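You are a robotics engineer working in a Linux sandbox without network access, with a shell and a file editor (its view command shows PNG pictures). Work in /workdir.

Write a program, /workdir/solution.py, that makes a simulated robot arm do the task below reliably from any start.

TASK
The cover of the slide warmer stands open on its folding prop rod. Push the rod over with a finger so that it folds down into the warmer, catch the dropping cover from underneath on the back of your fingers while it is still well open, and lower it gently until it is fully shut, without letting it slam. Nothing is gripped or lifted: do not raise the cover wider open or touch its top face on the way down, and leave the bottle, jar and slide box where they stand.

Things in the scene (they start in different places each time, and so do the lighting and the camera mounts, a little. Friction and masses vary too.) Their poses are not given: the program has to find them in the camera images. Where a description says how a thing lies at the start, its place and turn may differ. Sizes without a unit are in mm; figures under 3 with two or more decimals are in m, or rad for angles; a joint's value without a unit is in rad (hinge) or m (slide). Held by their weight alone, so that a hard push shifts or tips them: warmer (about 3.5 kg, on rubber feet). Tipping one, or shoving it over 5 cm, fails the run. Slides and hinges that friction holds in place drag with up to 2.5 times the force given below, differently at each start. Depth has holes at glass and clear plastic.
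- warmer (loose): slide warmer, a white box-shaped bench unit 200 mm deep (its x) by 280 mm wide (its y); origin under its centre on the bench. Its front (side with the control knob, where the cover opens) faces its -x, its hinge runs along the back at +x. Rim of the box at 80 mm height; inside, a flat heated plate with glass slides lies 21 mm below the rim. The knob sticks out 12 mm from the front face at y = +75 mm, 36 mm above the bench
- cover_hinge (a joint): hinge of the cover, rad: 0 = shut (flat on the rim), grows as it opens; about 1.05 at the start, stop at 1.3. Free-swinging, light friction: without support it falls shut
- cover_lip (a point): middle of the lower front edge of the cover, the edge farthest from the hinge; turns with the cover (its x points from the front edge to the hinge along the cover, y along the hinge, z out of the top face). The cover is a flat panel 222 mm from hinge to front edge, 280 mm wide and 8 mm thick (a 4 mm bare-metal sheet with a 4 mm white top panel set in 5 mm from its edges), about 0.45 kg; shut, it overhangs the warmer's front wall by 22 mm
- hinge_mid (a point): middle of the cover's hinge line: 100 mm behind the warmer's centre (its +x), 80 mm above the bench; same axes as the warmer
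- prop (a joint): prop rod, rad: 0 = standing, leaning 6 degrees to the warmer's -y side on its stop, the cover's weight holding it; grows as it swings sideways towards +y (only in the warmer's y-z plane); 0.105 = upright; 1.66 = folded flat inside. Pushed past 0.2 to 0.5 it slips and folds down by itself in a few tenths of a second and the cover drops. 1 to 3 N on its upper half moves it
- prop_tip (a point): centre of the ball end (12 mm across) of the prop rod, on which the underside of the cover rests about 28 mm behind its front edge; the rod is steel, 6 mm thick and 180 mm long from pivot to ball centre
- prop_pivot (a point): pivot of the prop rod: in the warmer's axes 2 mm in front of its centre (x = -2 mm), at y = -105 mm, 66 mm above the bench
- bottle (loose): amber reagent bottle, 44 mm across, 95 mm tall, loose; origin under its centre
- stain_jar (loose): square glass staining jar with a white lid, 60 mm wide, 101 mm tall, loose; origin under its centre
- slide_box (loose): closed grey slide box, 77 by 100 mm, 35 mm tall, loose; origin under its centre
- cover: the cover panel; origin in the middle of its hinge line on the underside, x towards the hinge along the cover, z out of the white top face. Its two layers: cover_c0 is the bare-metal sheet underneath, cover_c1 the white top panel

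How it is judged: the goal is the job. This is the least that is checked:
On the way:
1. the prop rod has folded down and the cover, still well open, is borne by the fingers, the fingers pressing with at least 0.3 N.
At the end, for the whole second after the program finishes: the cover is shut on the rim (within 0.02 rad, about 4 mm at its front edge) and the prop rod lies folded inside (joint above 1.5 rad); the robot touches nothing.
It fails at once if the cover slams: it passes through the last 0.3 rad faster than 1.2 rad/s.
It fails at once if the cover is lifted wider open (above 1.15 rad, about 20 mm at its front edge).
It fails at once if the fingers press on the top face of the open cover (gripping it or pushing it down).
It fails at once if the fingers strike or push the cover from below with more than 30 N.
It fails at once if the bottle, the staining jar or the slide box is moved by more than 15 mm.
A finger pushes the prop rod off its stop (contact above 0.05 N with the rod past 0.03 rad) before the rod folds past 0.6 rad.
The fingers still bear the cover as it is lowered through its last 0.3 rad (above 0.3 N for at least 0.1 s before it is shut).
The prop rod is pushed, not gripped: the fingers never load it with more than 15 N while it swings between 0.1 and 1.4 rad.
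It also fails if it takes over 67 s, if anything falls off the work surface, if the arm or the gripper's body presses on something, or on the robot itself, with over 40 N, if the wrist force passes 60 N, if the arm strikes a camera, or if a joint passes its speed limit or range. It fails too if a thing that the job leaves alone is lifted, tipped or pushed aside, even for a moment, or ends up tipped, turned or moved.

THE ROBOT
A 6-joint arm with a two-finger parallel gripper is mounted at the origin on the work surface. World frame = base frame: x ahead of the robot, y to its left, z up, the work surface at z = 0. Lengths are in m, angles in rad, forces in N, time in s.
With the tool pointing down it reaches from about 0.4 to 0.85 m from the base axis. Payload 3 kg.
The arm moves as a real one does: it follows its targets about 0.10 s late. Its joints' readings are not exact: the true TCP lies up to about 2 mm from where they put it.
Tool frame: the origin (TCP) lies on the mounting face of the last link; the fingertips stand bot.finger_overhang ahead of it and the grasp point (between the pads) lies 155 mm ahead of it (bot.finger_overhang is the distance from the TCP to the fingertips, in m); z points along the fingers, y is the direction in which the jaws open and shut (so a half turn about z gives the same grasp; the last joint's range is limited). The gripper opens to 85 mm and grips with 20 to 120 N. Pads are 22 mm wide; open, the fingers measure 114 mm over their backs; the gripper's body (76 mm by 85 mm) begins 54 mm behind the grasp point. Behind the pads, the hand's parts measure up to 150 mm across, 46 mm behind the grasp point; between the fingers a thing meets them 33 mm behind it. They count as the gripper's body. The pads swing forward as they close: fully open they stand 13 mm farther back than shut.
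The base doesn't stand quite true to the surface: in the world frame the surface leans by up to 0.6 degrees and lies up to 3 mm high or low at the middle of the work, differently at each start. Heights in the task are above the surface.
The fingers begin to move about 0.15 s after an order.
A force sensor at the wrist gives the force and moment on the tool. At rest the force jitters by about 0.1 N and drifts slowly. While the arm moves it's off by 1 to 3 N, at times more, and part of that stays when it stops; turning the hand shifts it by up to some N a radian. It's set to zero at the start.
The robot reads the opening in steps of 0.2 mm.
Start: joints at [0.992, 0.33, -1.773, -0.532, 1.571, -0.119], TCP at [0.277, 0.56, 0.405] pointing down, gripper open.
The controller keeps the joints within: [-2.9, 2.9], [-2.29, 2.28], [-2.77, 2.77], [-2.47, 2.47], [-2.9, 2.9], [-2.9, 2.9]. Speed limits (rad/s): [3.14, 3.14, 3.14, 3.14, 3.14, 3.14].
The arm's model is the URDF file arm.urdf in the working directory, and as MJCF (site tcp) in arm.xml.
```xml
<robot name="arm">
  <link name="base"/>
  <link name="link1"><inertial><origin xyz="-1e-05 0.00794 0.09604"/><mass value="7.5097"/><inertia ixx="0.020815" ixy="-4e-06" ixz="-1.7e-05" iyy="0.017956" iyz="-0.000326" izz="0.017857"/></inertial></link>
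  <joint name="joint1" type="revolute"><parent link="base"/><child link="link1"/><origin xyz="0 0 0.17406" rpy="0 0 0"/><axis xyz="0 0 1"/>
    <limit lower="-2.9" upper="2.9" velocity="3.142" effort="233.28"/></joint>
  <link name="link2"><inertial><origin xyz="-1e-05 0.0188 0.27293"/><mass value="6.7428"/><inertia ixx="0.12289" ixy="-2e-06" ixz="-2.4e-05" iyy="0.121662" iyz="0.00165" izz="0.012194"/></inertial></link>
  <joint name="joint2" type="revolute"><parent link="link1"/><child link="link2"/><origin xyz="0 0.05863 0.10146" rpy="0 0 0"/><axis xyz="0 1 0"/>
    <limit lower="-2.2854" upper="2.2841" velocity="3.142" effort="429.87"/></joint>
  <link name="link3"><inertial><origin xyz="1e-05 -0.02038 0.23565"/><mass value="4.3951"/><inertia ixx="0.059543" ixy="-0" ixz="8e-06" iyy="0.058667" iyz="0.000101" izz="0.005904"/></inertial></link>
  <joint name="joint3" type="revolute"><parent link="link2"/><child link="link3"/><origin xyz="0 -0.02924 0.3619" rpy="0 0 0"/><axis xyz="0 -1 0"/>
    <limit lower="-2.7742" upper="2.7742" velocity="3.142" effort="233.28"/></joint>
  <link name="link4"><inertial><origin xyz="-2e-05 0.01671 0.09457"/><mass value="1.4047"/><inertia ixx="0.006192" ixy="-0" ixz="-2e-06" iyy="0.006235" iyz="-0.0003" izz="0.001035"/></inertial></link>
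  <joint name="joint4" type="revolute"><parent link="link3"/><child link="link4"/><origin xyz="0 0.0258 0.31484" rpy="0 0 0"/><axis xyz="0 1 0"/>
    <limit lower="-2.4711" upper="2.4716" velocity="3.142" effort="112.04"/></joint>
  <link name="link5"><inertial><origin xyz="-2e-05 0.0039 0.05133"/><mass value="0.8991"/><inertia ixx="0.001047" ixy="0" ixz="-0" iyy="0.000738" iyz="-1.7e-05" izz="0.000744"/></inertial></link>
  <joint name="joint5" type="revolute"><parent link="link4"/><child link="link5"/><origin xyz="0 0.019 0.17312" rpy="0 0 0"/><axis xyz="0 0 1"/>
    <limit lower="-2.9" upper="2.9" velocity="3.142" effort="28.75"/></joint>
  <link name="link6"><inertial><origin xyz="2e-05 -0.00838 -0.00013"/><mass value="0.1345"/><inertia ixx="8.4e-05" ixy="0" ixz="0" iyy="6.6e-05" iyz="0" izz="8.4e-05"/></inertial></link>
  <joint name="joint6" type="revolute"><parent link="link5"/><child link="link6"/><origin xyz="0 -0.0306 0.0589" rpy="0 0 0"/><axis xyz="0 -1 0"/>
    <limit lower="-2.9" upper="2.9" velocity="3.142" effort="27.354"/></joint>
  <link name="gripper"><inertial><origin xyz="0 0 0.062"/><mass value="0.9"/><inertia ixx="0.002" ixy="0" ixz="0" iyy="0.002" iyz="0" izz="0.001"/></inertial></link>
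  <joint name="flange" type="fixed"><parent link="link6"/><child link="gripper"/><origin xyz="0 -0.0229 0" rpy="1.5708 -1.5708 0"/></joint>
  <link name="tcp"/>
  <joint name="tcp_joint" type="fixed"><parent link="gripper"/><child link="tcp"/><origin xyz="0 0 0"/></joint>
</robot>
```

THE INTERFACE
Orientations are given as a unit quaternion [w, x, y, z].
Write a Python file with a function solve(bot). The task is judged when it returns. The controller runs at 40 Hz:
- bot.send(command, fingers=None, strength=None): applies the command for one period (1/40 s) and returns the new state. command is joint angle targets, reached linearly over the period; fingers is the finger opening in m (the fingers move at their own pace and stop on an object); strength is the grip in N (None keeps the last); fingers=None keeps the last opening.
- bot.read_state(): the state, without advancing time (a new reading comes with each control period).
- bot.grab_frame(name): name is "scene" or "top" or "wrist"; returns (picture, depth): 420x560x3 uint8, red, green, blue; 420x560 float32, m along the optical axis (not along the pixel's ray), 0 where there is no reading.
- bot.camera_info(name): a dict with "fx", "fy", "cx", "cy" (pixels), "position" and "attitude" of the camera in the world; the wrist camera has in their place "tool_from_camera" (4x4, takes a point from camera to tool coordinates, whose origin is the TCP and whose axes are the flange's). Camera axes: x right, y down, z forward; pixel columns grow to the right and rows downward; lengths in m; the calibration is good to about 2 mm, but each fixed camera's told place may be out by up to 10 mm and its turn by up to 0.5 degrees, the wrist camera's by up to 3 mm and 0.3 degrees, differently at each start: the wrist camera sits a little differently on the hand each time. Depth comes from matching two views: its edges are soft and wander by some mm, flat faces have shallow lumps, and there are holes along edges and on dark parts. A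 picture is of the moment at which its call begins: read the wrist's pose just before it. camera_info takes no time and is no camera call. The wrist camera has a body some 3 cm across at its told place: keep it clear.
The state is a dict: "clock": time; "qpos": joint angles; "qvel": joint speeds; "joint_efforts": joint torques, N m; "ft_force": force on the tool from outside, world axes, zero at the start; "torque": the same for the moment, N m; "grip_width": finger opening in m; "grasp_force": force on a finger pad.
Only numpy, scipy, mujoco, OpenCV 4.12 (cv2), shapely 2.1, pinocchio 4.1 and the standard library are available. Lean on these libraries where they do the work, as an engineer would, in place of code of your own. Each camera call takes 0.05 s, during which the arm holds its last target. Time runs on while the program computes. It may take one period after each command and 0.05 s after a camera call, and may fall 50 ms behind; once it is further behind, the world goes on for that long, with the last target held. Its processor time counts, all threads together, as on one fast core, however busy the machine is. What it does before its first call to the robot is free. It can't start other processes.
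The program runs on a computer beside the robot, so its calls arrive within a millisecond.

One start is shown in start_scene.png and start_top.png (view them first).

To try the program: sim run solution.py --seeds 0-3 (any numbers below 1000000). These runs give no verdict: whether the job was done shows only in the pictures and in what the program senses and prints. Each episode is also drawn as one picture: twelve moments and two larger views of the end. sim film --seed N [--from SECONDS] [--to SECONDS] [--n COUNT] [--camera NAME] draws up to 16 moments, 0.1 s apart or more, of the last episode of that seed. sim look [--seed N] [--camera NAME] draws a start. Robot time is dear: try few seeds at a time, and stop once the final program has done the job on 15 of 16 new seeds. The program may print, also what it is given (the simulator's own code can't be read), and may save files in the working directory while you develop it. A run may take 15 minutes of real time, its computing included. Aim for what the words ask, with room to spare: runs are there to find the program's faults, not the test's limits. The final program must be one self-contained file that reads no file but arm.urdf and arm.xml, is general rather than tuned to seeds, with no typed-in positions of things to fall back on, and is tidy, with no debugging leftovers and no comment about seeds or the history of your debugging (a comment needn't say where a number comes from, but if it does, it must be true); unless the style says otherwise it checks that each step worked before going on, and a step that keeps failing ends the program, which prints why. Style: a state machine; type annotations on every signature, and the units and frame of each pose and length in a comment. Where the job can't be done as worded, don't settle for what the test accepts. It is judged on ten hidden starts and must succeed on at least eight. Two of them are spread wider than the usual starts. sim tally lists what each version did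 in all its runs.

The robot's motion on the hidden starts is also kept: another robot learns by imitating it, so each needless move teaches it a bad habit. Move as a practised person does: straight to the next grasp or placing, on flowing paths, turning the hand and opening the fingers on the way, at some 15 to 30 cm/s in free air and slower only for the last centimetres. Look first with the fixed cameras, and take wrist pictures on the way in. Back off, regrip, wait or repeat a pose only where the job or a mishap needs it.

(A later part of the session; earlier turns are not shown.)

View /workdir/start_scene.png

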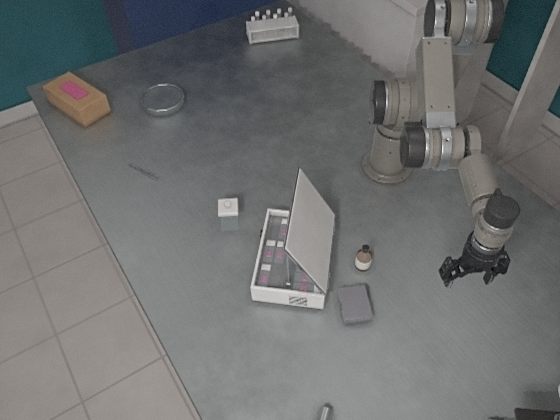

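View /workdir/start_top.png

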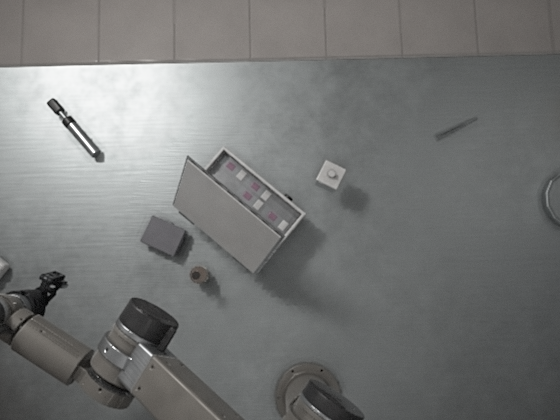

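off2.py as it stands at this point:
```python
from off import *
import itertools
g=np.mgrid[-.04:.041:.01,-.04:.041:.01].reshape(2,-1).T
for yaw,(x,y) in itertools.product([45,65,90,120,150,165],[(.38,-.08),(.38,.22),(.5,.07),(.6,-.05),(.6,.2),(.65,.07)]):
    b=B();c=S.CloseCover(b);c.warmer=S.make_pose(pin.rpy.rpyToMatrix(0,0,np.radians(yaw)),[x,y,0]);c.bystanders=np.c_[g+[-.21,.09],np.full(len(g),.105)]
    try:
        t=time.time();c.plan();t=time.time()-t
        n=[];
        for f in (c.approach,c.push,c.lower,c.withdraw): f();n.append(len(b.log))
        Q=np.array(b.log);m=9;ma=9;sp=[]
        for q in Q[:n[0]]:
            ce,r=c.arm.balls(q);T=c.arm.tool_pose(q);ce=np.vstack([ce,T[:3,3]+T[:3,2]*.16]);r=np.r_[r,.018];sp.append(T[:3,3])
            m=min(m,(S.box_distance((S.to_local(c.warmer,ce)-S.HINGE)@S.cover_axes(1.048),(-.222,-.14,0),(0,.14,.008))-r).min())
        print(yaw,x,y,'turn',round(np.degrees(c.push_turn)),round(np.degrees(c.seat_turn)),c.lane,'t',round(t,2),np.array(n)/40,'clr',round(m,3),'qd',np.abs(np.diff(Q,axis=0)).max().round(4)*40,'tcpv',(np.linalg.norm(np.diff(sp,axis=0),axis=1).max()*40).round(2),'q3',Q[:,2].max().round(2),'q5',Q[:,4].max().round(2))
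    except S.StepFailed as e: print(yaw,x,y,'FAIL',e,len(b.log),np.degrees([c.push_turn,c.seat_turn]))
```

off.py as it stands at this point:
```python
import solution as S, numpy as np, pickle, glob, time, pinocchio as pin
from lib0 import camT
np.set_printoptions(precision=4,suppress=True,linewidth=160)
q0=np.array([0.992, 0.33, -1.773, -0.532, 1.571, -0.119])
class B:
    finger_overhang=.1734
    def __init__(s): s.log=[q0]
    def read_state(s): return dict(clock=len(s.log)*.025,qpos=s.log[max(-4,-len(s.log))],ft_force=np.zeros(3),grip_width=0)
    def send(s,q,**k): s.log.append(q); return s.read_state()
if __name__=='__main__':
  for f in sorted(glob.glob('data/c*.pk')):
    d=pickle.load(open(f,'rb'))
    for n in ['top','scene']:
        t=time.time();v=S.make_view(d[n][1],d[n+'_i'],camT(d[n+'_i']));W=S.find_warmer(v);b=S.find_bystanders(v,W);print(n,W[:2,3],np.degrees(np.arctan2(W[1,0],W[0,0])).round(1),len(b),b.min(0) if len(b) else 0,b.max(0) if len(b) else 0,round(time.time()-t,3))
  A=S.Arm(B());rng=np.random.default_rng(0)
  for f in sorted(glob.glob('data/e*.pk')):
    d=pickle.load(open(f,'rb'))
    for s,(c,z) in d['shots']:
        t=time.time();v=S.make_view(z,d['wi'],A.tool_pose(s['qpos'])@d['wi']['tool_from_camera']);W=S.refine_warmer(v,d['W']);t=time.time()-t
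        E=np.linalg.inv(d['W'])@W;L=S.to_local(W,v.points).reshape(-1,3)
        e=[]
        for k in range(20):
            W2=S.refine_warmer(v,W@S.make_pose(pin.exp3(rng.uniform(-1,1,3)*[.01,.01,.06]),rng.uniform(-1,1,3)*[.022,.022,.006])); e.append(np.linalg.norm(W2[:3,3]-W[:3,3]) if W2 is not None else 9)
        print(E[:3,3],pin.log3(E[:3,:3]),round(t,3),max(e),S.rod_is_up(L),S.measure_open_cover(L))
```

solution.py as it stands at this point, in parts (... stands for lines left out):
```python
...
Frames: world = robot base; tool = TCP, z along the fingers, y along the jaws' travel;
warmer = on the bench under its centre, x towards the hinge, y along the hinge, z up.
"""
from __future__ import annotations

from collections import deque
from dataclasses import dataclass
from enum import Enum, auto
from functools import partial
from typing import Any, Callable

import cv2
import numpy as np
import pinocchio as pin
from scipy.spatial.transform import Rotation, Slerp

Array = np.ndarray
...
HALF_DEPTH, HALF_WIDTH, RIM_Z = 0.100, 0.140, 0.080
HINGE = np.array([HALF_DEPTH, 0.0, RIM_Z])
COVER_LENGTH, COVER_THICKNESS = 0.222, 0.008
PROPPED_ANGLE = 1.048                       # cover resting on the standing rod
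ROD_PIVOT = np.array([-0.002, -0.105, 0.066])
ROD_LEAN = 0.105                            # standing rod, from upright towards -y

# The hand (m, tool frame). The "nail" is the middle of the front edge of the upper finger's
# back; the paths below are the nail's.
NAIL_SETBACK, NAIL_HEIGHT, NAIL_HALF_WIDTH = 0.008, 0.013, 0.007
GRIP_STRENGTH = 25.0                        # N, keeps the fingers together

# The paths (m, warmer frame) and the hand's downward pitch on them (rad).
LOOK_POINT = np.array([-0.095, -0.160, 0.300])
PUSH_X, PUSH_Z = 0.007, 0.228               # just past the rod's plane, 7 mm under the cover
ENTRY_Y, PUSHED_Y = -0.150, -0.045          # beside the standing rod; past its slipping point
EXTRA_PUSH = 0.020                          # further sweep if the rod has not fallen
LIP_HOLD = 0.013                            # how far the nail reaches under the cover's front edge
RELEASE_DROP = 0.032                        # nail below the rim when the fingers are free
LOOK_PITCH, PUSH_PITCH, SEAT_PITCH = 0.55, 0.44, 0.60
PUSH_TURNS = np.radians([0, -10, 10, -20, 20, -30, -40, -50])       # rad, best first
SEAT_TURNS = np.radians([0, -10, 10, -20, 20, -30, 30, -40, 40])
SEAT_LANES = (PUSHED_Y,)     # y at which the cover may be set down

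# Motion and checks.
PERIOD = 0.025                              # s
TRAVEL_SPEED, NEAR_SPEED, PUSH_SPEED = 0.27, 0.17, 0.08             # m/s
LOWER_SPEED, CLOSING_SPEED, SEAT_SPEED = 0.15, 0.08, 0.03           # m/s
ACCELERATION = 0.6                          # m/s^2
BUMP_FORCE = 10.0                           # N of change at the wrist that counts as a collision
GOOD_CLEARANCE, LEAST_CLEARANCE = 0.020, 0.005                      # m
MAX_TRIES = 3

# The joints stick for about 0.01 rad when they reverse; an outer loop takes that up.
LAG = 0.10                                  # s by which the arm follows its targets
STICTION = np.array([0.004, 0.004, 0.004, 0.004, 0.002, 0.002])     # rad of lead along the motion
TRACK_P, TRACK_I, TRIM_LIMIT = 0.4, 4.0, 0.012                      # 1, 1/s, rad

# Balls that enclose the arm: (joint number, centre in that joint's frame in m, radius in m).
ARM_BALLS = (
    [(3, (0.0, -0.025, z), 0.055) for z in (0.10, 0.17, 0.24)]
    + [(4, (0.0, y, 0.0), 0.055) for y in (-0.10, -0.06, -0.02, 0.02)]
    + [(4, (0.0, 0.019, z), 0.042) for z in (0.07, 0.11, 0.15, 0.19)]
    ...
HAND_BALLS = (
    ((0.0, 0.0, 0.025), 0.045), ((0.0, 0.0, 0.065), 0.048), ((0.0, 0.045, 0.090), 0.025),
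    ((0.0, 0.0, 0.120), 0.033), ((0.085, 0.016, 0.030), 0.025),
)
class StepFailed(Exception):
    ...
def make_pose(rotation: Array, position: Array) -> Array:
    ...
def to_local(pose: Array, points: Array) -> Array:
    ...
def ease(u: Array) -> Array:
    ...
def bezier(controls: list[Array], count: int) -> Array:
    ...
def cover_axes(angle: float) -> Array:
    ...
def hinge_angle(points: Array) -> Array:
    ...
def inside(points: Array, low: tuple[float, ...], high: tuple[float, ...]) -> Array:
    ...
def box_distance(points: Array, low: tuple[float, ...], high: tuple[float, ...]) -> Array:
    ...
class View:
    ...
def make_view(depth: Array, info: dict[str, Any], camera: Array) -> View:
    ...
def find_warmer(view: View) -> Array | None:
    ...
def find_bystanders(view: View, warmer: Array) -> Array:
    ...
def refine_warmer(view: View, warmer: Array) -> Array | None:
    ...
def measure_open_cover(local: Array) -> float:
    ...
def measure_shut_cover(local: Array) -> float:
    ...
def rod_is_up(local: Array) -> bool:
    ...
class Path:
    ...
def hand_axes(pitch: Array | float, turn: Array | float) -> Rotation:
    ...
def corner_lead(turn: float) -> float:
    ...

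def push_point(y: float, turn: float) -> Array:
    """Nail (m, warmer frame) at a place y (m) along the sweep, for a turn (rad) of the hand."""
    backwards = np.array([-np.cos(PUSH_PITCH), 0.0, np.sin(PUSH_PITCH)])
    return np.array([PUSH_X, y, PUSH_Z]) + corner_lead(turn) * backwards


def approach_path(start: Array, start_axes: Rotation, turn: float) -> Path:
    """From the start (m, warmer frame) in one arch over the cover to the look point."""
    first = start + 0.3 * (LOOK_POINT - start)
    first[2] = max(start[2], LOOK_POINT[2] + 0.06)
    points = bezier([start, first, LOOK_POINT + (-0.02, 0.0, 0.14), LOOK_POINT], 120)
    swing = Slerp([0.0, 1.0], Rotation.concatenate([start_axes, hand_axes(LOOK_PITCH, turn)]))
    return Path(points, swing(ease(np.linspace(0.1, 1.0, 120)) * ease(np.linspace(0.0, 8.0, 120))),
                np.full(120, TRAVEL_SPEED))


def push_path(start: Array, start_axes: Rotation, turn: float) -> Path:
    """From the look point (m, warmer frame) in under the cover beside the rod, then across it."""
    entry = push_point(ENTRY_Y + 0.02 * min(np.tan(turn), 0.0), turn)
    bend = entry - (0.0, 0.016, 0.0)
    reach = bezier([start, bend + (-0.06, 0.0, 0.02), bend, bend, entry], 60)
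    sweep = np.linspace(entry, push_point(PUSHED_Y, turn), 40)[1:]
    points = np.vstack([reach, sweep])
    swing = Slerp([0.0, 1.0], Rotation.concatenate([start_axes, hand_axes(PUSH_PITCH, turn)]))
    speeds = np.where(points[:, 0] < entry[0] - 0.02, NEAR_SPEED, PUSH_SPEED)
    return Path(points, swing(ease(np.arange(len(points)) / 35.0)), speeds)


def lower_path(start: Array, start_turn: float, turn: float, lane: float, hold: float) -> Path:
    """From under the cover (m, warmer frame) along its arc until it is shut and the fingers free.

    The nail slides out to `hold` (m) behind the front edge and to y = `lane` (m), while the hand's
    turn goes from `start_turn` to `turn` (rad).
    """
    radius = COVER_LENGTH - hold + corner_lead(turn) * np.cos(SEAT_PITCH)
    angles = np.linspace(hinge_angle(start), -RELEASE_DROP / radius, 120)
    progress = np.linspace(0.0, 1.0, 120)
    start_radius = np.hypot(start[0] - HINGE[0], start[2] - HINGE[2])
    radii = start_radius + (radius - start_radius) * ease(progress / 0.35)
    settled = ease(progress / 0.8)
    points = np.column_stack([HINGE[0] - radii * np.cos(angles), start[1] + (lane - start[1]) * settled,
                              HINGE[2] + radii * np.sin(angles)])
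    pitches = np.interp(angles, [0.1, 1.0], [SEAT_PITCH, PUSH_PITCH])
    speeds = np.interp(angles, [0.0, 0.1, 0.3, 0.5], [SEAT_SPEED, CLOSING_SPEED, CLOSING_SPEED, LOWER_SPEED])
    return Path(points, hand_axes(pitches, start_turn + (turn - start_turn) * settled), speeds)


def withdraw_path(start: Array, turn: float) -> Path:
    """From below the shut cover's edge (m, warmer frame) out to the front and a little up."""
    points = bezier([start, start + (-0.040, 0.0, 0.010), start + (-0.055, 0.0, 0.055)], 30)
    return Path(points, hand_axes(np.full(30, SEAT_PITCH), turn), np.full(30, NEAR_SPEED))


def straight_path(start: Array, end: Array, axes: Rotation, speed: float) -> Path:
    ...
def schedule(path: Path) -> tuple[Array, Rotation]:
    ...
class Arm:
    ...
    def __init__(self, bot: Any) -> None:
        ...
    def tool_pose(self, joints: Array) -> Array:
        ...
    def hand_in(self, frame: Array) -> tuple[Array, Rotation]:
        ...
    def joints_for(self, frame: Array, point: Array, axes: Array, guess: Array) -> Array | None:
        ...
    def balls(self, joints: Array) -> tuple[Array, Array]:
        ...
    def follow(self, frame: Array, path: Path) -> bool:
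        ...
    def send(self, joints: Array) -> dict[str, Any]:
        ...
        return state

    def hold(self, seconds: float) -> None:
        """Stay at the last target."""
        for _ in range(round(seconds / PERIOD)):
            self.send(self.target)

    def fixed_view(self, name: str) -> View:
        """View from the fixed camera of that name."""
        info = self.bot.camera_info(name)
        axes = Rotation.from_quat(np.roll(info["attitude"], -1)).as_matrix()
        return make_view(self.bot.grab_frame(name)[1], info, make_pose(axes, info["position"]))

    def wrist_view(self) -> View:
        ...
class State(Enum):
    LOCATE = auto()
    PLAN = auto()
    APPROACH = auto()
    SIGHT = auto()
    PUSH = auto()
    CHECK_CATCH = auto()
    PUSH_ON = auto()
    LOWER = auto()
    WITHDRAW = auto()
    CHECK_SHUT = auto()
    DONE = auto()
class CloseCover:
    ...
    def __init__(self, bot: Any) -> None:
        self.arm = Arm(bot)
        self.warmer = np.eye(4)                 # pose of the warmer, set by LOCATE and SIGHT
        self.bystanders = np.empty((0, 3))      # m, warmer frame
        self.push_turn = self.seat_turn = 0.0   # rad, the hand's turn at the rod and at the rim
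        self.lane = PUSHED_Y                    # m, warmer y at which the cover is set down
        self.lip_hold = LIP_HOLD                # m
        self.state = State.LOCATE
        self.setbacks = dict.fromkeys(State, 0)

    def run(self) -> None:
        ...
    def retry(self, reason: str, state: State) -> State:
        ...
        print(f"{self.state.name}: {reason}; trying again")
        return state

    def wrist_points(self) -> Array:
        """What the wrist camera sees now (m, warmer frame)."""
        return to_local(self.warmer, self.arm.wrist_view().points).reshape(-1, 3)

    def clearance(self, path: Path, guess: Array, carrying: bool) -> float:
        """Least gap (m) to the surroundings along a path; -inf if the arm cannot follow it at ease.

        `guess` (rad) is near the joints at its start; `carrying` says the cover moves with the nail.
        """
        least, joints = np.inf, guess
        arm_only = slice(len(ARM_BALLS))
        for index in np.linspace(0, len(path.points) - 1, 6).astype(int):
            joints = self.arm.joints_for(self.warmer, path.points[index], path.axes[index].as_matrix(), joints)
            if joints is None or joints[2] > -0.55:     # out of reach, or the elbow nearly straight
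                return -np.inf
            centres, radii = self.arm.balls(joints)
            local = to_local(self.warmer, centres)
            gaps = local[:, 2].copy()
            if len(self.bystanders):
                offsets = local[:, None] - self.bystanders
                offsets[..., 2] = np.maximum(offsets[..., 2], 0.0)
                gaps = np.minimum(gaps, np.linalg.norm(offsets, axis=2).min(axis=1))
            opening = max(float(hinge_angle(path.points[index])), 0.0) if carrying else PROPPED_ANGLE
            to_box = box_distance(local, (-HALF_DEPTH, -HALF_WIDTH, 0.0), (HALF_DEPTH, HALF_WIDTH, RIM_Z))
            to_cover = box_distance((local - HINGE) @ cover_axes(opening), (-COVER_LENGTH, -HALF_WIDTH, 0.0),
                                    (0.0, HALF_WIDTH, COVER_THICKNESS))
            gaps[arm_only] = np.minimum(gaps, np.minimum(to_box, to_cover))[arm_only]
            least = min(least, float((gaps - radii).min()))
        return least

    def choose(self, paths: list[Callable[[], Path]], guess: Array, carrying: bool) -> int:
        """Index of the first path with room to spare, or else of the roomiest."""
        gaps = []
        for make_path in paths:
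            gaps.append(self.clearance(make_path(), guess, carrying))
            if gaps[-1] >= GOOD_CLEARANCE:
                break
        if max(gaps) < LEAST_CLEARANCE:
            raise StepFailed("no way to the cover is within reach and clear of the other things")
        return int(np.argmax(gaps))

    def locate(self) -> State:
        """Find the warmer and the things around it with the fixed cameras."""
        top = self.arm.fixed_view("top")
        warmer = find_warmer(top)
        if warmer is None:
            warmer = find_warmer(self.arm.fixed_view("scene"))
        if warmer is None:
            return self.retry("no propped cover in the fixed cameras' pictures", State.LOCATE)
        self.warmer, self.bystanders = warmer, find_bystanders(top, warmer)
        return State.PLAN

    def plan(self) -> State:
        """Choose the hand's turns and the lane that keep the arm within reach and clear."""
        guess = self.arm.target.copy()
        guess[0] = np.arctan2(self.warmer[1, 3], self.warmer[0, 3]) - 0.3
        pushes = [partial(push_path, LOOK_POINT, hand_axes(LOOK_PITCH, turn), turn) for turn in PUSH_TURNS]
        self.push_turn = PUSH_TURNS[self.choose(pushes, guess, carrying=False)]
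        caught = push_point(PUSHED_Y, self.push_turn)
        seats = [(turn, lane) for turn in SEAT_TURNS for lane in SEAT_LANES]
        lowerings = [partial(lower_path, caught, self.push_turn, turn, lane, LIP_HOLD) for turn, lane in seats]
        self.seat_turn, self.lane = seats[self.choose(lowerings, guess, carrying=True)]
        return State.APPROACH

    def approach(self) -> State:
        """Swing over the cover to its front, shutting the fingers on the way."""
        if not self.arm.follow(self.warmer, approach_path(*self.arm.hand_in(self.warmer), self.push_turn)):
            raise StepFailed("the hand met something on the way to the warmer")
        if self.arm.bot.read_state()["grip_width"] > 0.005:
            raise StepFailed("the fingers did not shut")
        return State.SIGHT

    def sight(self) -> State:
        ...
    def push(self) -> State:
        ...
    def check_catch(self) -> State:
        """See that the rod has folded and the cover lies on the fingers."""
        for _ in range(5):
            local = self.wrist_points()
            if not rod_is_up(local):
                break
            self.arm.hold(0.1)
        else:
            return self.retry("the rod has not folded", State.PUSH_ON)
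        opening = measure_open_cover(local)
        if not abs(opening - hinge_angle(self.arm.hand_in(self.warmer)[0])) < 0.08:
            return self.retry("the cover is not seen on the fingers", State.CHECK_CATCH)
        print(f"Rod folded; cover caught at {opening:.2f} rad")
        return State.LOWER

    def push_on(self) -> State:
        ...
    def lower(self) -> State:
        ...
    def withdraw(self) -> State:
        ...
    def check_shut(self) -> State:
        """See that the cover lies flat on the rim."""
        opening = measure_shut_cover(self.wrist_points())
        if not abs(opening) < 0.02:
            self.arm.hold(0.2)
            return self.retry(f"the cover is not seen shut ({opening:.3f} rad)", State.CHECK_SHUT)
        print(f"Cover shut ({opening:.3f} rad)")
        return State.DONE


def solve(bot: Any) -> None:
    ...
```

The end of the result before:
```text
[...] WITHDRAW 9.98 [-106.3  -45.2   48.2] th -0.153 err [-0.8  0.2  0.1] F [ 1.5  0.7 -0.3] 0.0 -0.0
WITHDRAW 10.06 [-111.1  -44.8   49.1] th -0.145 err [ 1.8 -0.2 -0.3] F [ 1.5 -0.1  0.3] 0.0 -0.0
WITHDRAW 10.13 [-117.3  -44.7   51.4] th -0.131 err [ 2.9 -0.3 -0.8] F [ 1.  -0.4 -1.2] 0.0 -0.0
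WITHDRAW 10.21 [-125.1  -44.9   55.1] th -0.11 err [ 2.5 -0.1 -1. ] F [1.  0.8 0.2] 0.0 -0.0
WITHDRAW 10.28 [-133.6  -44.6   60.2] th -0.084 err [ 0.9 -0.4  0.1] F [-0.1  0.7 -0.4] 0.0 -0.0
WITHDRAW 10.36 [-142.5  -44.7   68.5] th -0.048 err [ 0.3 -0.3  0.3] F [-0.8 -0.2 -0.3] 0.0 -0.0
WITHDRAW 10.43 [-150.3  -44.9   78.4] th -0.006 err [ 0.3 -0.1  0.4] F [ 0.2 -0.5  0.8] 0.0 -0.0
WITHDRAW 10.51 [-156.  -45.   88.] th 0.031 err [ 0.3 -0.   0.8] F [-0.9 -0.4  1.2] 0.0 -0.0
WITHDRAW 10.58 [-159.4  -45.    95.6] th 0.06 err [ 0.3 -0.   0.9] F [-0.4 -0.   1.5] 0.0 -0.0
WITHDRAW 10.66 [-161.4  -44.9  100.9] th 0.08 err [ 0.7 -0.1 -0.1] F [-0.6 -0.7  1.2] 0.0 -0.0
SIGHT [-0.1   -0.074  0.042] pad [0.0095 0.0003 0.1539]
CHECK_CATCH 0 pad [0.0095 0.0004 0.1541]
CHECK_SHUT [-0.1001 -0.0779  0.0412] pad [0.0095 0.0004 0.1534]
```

```bash
cd /workdir; cat > off3.py <<'E'
from off import *
b=B();c=S.CloseCover(b)
for R,rel in [(.52,138),(.58,125),(.58,138),(.52,155),(.62,138),(.6,155)]:
    c.warmer=S.make_pose(pin.rpy.rpyToMatrix(0,0,np.radians(rel)),[R,0,0]);print('R',R,'rel',rel, 'turns -10..-50')
    g=q0.copy();g[0]=-.2
    for name,pt,ps in [('look',S.LOOK_POINT,[.55,.7,.85]),('look2',[-.07,-.13,.28],[.55,.7,.85]),('entry',[.005,-.165,.228],[.44,.55,.65]),('pushed',[.005,-.045,.228],[.44,.55,.65]),('mid',[-.08,-.045,.18],[.55,.65]),('seat',[-.11,-.045,.06],[.6,.7]),('out',[-.15,-.045,.10],[.6,.7])]:
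      o=''
      for p in ps:
        o+=f' | {p}:'
        for t in range(-10,-55,-10):
            ax=S.hand_axes(p,np.radians(t));P=S.straight_path(np.array(pt),np.array(pt),ax,1)
            k=c.clearance(P,g,name in('mid','seat','out'))
            o+=' %3d'%(k*1e3) if np.isfinite(k) else '   .'
      print('  %-7s'%name,o)
E
python3 off3.py
```

```text
R 0.52 rel 138 turns -10..-50
  look     | 0.55:   .   .   . 183 149 | 0.7:   .   . 199 178 126 | 0.85:   . 208 195 156 102
  look2    | 0.55:   .   . 170 152 124 | 0.7:   . 180 167 150 109 | 0.85: 184 176 163 138  93
  entry    | 0.44:   . 100  87  71  29 | 0.55: 103  95  83  65  20 | 0.65:  99  91  79  60  14
  pushed   | 0.44: 107 100  87  71  51 | 0.55: 103  95  83  66  46 | 0.65:  99  91  79  62  42
  mid      | 0.55: 117 109  96  79  57 | 0.65: 117 109  96  78  57
  seat     | 0.6:  29  27  23  19  14 | 0.7:  38  36  32  27  21
  out      | 0.6:   .  67  64  59  54 | 0.7:  78  76  72  67  61
R 0.58 rel 125 turns -10..-50
  look     | 0.55:   .   . 188 145  49 | 0.7:   .   . 181 119  32 | 0.85:   . 199 159  98  20
  look2    | 0.55:   .   . 170 124  39 | 0.7:   . 180 158 100  24 | 0.85: 184 176 138  81  14
  entry    | 0.44:   . 100  87  33   . | 0.55:   .  95  79  22 -42 | 0.65:  99  91  73  14 -41
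  pushed   | 0.44: 107 100  87  67  24 | 0.55: 103  95  83  59  19 | 0.65:  99  91  79  52  16
  mid      | 0.55: 117 109  96  79  53 | 0.65: 117 109  96  78  51
  seat     | 0.6:  29  27  24  19  14 | 0.7:  38  36  32  27  21
  out      | 0.6:   .  67  63  59  54 | 0.7:  78  76  72  67  61
R 0.58 rel 138 turns -10..-50
  look     | 0.55:   .   .   . 181 142 | 0.7:   .   .   . 172 115 | 0.85:   .   . 192 149  92
  look2    | 0.55:   .   .   . 152 118 | 0.7:   .   . 167 148 101 | 0.85:   . 176 163 133  85
  entry    | 0.44:   .   .  87  70  23 | 0.55:   .  95  83  63  14 | 0.65:   .  91  79  57   9
  pushed   | 0.44:   . 100  87  71  50 | 0.55: 103  95  83  66  44 | 0.65:  99  91  79  62  40
  mid      | 0.55:   .   .  96  79  57 | 0.65:   . 109  96  78  57
  seat     | 0.6:   .  27  24  19  14 | 0.7:  38  36  32  27  21
  out      | 0.6:   .   .   .  59  54 | 0.7:   .   .  72  67  61
R 0.52 rel 155 turns -10..-50
  look     | 0.55:   .   .   .   . 161 | 0.7:   .   .   . 181 160 | 0.85:   .   . 195 178 157
  look2    | 0.55:   .   .   . 152 131 | 0.7:   .   . 167 150 128 | 0.85: 184 176 163 146 125
  entry    | 0.44:   . 100  87  71  51 | 0.55: 103  95  83  66  46 | 0.65:  99  91  79  62  42
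  pushed   | 0.44: 107 100  87  71  51 | 0.55: 103  95  83  66  46 | 0.65:  99  91  79  62  42
  mid      | 0.55:   .   .  96  79  57 | 0.65: 117 109  96  78  57
  seat     | 0.6:   .  27  24  19  14 | 0.7:  38  36  32  27  21
  out      | 0.6:   .   .   .  59  54 | 0.7:   .   .  72  67  61
R 0.62 rel 138 turns -10..-50
  look     | 0.55:   .   .   .   . 135 | 0.7:   .   .   . 166 108 | 0.85:   .   .   . 146  85
  look2    | 0.55:   .   .   . 152 114 | 0.7:   .   .   . 145  96 | 0.85:   .   . 163 131  80
  entry    | 0.44:   .   .   .  69  19 | 0.55:   .   .  83  62  10 | 0.65:   .   .  79  55   5
  pushed   | 0.44:   .   .  87  71  47 | 0.55:   .  95  83  66  41 | 0.65:  99  91  79  62  37
  mid      | 0.55:   .   .   .  79  57 | 0.65:   .   .  96  78  57
  seat     | 0.6:   .   .  23  19  14 | 0.7:   .   .  32  27  21
  out      | 0.6:   .   .   .   .  54 | 0.7:   .   .   .  67  61
R 0.6 rel 155 turns -10..-50
  look     | 0.55:   .   .   .   .   . | 0.7:   .   .   .   .   . | 0.85:   .   .   .   . 154
  look2    | 0.55:   .   .   .   .   . | 0.7:   .   .   .   . 128 | 0.85:   .   .   . 146 125
  entry    | 0.44:   .   .   .  71  51 | 0.55:   .   .   .  66  46 | 0.65:   .   .  79  62  42
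  pushed   | 0.44:   .   .   .  71  51 | 0.55:   .   .  83  66  46 | 0.65:   .  91  79  62  42
  mid      | 0.55:   .   .   .   .  57 | 0.65:   .   .   .  78  57
  seat     | 0.6:   .   .   .   .  14 | 0.7:   .   .   .  27  21
  out      | 0.6:   .   .   .   .   . | 0.7:   .   .   .   .   .
```

```bash
cd /workdir; python3 - <<'E'
import re
s=open('solution.py').read()
def R(a,b):
    global s
    assert s.count(a)==1,a
    s=s.replace(a,b)
R("[-0.095, -0.160, 0.300]","[-0.090, -0.160, 0.270]")
R("RELEASE_DROP = 0.032 ","LIP_SLIDE = 0.018                           # m per rad of opening that it reaches further in\nRELEASE_DROP = 0.018 ")
R("LOOK_PITCH, PUSH_PITCH, SEAT_PITCH = 0.55, 0.44, 0.60","LOOK_PITCHES = (0.65, 0.85)                 # the steeper one reaches further\nPUSH_PITCH, SEAT_PITCH = 0.44, 0.65")
R("np.radians([0, -10, 10, -20, 20, -30, -40, -50])       # rad, best first","np.radians([0, -10, 10, -20, 20, -30, -40, -48])       # sideways turns, best first")
R("np.radians([0, -10, 10, -20, 20, -30, 30, -40, 40])","np.radians([0, -10, 10, -20, 20, -30, 30, -40, 40, -48])")
R("(PUSHED_Y,)     #","(PUSHED_Y, -0.095)             #")
R("GOOD_CLEARANCE, LEAST","BEARING_FORCE = 0.1                         # N on a finger that shows it is loaded\nSTRAIGHTEST_ELBOW = -0.55                   # rad; leaves 25 mm of reach in hand\nUNSEEN_WIDTH = 0.015                        # m that glass may stand out beyond its depth points\nGOOD_CLEARANCE, LEAST")
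R("[0.004, 0.004, 0.004, 0.004, 0.002, 0.002]","[0.003, 0.003, 0.003, 0.003, 0.002, 0.002]")
R("= 0.4, 4.0, 0.012","= 0.6, 4.0, 0.012")
a=s.index("def approach_path");b=s.index("def push_path")
s=s[:a]+'''def approach_path(start: Array, start_axes: Rotation, look_axes: Rotation) -> Path:
    """From the start (m, warmer frame) in one arch over the cover to the look point."""
    first = start + 0.3 * (LOOK_POINT - start)
    first[2] = max(start[2], LOOK_POINT[2] + 0.08)
    points = bezier([start, first, LOOK_POINT + (-0.015, 0.0, 0.16), LOOK_POINT], 120)
    swing = Slerp([0.0, 1.0], Rotation.concatenate([start_axes, look_axes]))
    return Path(points, swing(np.linspace(0.0, 1.0, 120)), np.full(120, TRAVEL_SPEED))


'''+s[b:]
R("bend + (-0.06, 0.0, 0.02), bend","bend + (-0.06, 0.0, 0.01), bend")
R("    radii = start_radius + (radius - start_radius) * ease(progress / 0.35)\n","    radii = start_radius + (radius - LIP_SLIDE * np.maximum(angles, 0.0) - start_radius) * ease(progress / 0.35)\n")
R("np.interp(angles, [0.1, 1.0], [SEAT_PITCH, PUSH_PITCH])","SEAT_PITCH + (PUSH_PITCH - SEAT_PITCH) * ease(angles / hinge_angle(push_point(PUSHED_Y, start_turn)))")
R("start + (-0.040, 0.0, 0.010), start + (-0.055, 0.0, 0.055)","start + (-0.040, 0.0, 0.005), start + (-0.045, 0.0, 0.045)")
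R("joints[2] > -0.55:     # out of reach, or the elbow nearly straight","joints[2] > STRAIGHTEST_ELBOW:")
R("np.linalg.norm(offsets, axis=2).min(axis=1))","np.linalg.norm(offsets, axis=2).min(axis=1) - UNSEEN_WIDTH)")
a=s.index("    def clearance");b=s.index("            joints = self.arm.joints_for(self.warmer, path.points[index]")
s=s[:a]+'''    def clearance(self, paths: tuple[Path, ...], carrying: bool) -> float:
        """Least gap (m) to the surroundings along paths; -inf if the arm cannot follow them at ease.

        `carrying` says that the cover moves with the nail instead of standing on its rod.
        """
        least, joints = np.inf, self.arm.target.copy()
        joints[0] = np.arctan2(self.warmer[1, 3], self.warmer[0, 3])
        arm_only = slice(len(ARM_BALLS))
        for path, index in [(path, round(share * (len(path.points) - 1))) for path in paths for share in PATH_CHECKS]:
'''+s[b:]
R("MAX_TRIES = 3\n","PATH_CHECKS = (0.2, 0.4, 0.6, 0.8, 0.9, 1.0)                        # shares of a path at which it is checked\nMAX_TRIES = 3\n")
a=s.index("    def choose");b=s.index("    def locate")
s=s[:a]+'''    def choose(self, options: Iterable[tuple[Path, ...]], carrying: bool) -> int:
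        """Index of the first option with room to spare, or else of the roomiest."""
        gaps = []
        for paths in options:
            gaps.append(self.clearance(paths, carrying))
            if gaps[-1] >= GOOD_CLEARANCE:
                break
        if max(gaps) < LEAST_CLEARANCE:
            raise StepFailed("no way to the cover is within reach and clear of the other things")
        return int(np.argmax(gaps))

    def way_in(self, look_pitch: float, turn: float) -> tuple[Path, Path]:
        """The approach and the push for a pitch at the look point and a turn of the hand (rad)."""
        look_axes = hand_axes(look_pitch, turn)
        return approach_path(*self.arm.hand_in(self.warmer), look_axes), push_path(LOOK_POINT, look_axes, turn)

    def way_down(self, turn: float, lane: float) -> tuple[Path, Path]:
        """The lowering and the withdrawal for a turn (rad) and a y (m, warmer frame) at the rim."""
        lowering = lower_path(push_point(PUSHED_Y, self.push_turn), self.push_turn, turn, lane, LIP_HOLD)
        return lowering, withdraw_path(lowering.points[-1], turn)

'''+s[b:]
a=s.index("        guess = self.arm.target.copy()");b=s.index("        return State.APPROACH")
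s=s[:a]+'''        ways_in = list(product(LOOK_PITCHES, PUSH_TURNS))
        self.look_pitch, self.push_turn = ways_in[self.choose(starmap(self.way_in, ways_in), carrying=False)]
        least_turning_first = SEAT_TURNS[np.argsort(np.abs(SEAT_TURNS - self.push_turn), kind="stable")]
        ways_down = list(product(least_turning_first, SEAT_LANES))
        self.seat_turn, self.lane = ways_down[self.choose(starmap(self.way_down, ways_down), carrying=True)]
'''+s[b:]
R("approach_path(*self.arm.hand_in(self.warmer), self.push_turn)):","self.way_in(self.look_pitch, self.push_turn)[0]):")
R("from functools import partial\nfrom typing import Any, Callable","from itertools import product, starmap\nfrom typing import Any, Callable, Iterable")
R("        self.push_turn = self.seat_turn","        self.look_pitch = LOOK_PITCHES[0]       # rad\n        self.push_turn = self.seat_turn")
R('''        if not abs(opening - hinge_angle(self.arm.hand_in(self.warmer)[0])) < 0.08:
            return self.retry("the cover is not seen on the fingers", State.CHECK_CATCH)''','''        if not (self.arm.fingers_loaded() and abs(opening - hinge_angle(self.arm.hand_in(self.warmer)[0])) < 0.08):
            self.arm.hold(0.2)
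            return self.retry("the cover does not lie on the fingers", State.CHECK_CATCH)''')
R('''    def fixed_view''','''    def fingers_loaded(self) -> bool:
        """Whether something presses on the fingers."""
        return bool(self.bot.read_state()["grasp_force"] > BEARING_FORCE)

    def fixed_view''')
R('''        if not abs(opening) < 0.02:''','''        if self.arm.fingers_loaded() or not abs(opening) < 0.02:''')
R("the cover is not seen shut (","the cover is not shut and free of the fingers (")
open('solution.py','w').write(s)
s=open('off2.py').read()
s=s.replace("for yaw,(x,y) in itertools.product([45,65,90,120,150,165],[(.38,-.08),(.38,.22),(.5,.07),(.6,-.05),(.6,.2),(.65,.07)]):","for rel,(R,az) in itertools.product([42,62,100,125,140,158],[(.38,-.2),(.38,.5),(.5,.15),(.58,-.1),(.58,.4),(.64,.15)]):\n    x,y,yaw=round(R*np.cos(az),2),round(R*np.sin(az),2),round(rel+np.degrees(az))")
s=s.replace("print(yaw,x,y,'turn'","print(rel,R,yaw,c.look_pitch,'turn'").replace("print(yaw,x,y,'FAIL'","print(rel,R,yaw,'FAIL'").replace(".max().round(4)*40",".max().__mul__(40).round(2)")
open('off2.py','w').write(s)
E
sed -i 's/grip_width=0)/grip_width=0,grasp_force=0)/; s/def send(s,q,\*\*k): s.log.append(q)/def send(s,q,**k): s.log.append(s.c.arm.target)/' off.py; sed -i 's/c=S.CloseCover(b);c.warmer/c=b.c=S.CloseCover(b);c.warmer/' off2.py; OMP_NUM_THREADS=1 python3 off2.py
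```

```text
42 0.38 31 0.65 turn 10 10 -0.095 t 0.02 [ 3.875  6.375  9.275 10.05 ] clr 0.063 qd 1.23 tcpv 0.32 q3 -1.77 q5 2.68
42 0.38 71 0.65 turn 10 10 -0.095 t 0.02 [2.875 5.375 8.275 9.05 ] clr 0.062 qd 1.26 tcpv 0.35 q3 -1.77 q5 2.68
42 0.5 51 0.65 turn 0 10 -0.045 t 0.03 [3.475 6.    8.85  9.625] clr 0.064 qd 2.14 tcpv 0.32 q3 -1.77 q5 2.68
42 0.58 36 0.65 turn 10 10 -0.045 t 0.02 [ 4.     6.5    9.35  10.125] clr 0.064 qd 1.23 tcpv 0.32 q3 -1.72 q5 2.71
42 0.58 65 0.65 turn 10 10 -0.045 t 0.02 [3.075 5.575 8.425 9.2  ] clr 0.061 qd 1.13 tcpv 0.32 q3 -1.73 q5 2.71
42 0.64 51 0.65 turn 10 10 -0.045 t 0.02 [3.625 6.125 8.975 9.75 ] clr 0.058 qd 1.18 tcpv 0.32 q3 -1.58 q5 2.7
62 0.38 51 0.65 turn 0 0 -0.045 t 0.01 [3.85  6.375 9.2   9.975] clr 0.059 qd 1.08 tcpv 0.32 q3 -1.77 q5 2.66
62 0.38 91 0.65 turn 0 0 -0.045 t 0.01 [2.775 5.3   8.125 8.9  ] clr 0.061 qd 1.1 tcpv 0.36 q3 -1.77 q5 2.66
62 0.5 71 0.65 turn 0 0 -0.045 t 0.01 [3.475 6.    8.825 9.6  ] clr 0.061 qd 0.98 tcpv 0.32 q3 -1.69 q5 2.7
62 0.58 56 0.65 turn 0 0 -0.045 t 0.01 [ 4.025  6.55   9.375 10.15 ] clr 0.062 qd 0.98 tcpv 0.31 q3 -1.49 q5 2.7
62 0.58 85 0.65 turn 0 0 -0.045 t 0.01 [3.05  5.575 8.4   9.175] clr 0.063 qd 0.84 tcpv 0.33 q3 -1.51 q5 2.7
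62 0.64 71 0.65 turn 0 0 -0.045 t 0.01 [3.65  6.175 9.    9.775] clr 0.063 qd 0.92 tcpv 0.31 q3 -1.32 q5 2.7
100 0.38 89 0.65 turn 0 0 -0.045 t 0.01 [3.675 6.2   9.025 9.8  ] clr 0.053 qd 0.72 tcpv 0.34 q3 -1.32 q5 2.42
100 0.38 129 0.65 turn 0 0 -0.045 t 0.01 [2.475 5.    7.825 8.6  ] clr 0.068 qd 0.76 tcpv 0.38 q3 -1.36 q5 2.42
100 0.5 109 0.65 turn 0 0 -0.045 t 0.01 [3.275 5.8   8.625 9.4  ] clr 0.056 qd 0.91 tcpv 0.35 q3 -0.85 q5 2.47
100 0.58 94 0.65 turn -10 -10 -0.095 t 0.02 [ 3.925  6.475  9.375 10.15 ] clr 0.053 qd 0.93 tcpv 0.32 q3 -0.77 q5 2.62
100 0.58 123 0.65 turn -10 -10 -0.095 t 0.02 [2.875 5.425 8.325 9.1  ] clr 0.06 qd 0.86 tcpv 0.35 q3 -0.84 q5 2.62
100 0.64 109 0.65 turn -20 -20 -0.095 t 0.02 [3.525 6.125 9.025 9.8  ] clr 0.056 qd 0.76 tcpv 0.32 q3 -0.88 q5 2.72
125 0.38 114 0.65 turn 0 0 -0.045 t 0.01 [3.475 6.    8.825 9.6  ] clr 0.057 qd 0.83 tcpv 0.35 q3 -1.01 q5 2.21
125 0.38 154 0.65 turn 0 0 -0.045 t 0.01 [2.2   4.725 7.55  8.325] clr 0.076 qd 1.05 tcpv 0.39 q3 -1.04 q5 2.21
125 0.5 134 0.65 turn -10 -10 -0.095 t 0.02 [3.05  5.6   8.5   9.275] clr 0.061 qd 1.22 tcpv 0.36 q3 -0.6 q5 2.37
125 0.58 119 0.65 turn -30 -20 -0.095 t 0.05 [ 3.75   6.4    9.3   10.075] clr 0.052 qd 1.01 tcpv 0.33 q3 -0.58 q5 2.67
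125 0.58 148 0.65 turn -30 -20 -0.095 t 0.04 [2.675 5.325 8.225 9.   ] clr 0.062 qd 0.95 tcpv 0.37 q3 -0.64 q5 2.67
125 0.64 134 0.65 turn -40 -30 -0.095 t 0.09 [3.35  6.075 8.975 9.75 ] clr 0.055 qd 1.02 tcpv 0.34 q3 -0.55 q5 2.79
140 0.38 129 0.65 turn 0 0 -0.045 t 0.01 [3.325 5.85  8.675 9.45 ] clr 0.067 qd 0.92 tcpv 0.36 q3 -0.88 q5 2.07
140 0.38 169 0.65 turn 0 0 -0.045 t 0.01 [2.05  4.575 7.4   8.175] clr 0.076 qd 1.25 tcpv 0.39 q3 -0.91 q5 2.08
140 0.5 149 0.65 turn -20 -20 -0.095 t 0.02 [2.9   5.5   8.4   9.175] clr 0.07 qd 1.21 tcpv 0.37 q3 -0.64 q5 2.36
140 0.58 134 FAIL no way to the cover is within reach and clear of the other things 1 [-40.   0.]
140 0.58 163 FAIL no way to the cover is within reach and clear of the other things 1 [-40.   0.]
140 0.64 149 FAIL no way to the cover is within reach and clear of the other things 1 [-48.   0.]
158 0.38 147 0.65 turn 0 0 -0.045 t 0.01 [3.1   5.625 8.45  9.225] clr 0.076 qd 0.93 tcpv 0.36 q3 -0.83 q5 1.91
158 0.38 187 0.65 turn 0 0 -0.045 t 0.01 [1.9   4.425 7.25  8.025] clr 0.076 qd 1.52 tcpv 0.38 q3 -0.85 q5 1.91
158 0.5 167 FAIL no way to the cover is within reach and clear of the other things 1 [-30.   0.]
158 0.58 152 FAIL no way to the cover is within reach and clear of the other things 1 [-48.   0.]
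158 0.58 181 FAIL no way to the cover is within reach and clear of the other things 1 [-48.   0.]
158 0.64 167 FAIL no way to the cover is within reach and clear of the other things 1 [0. 0.]
```

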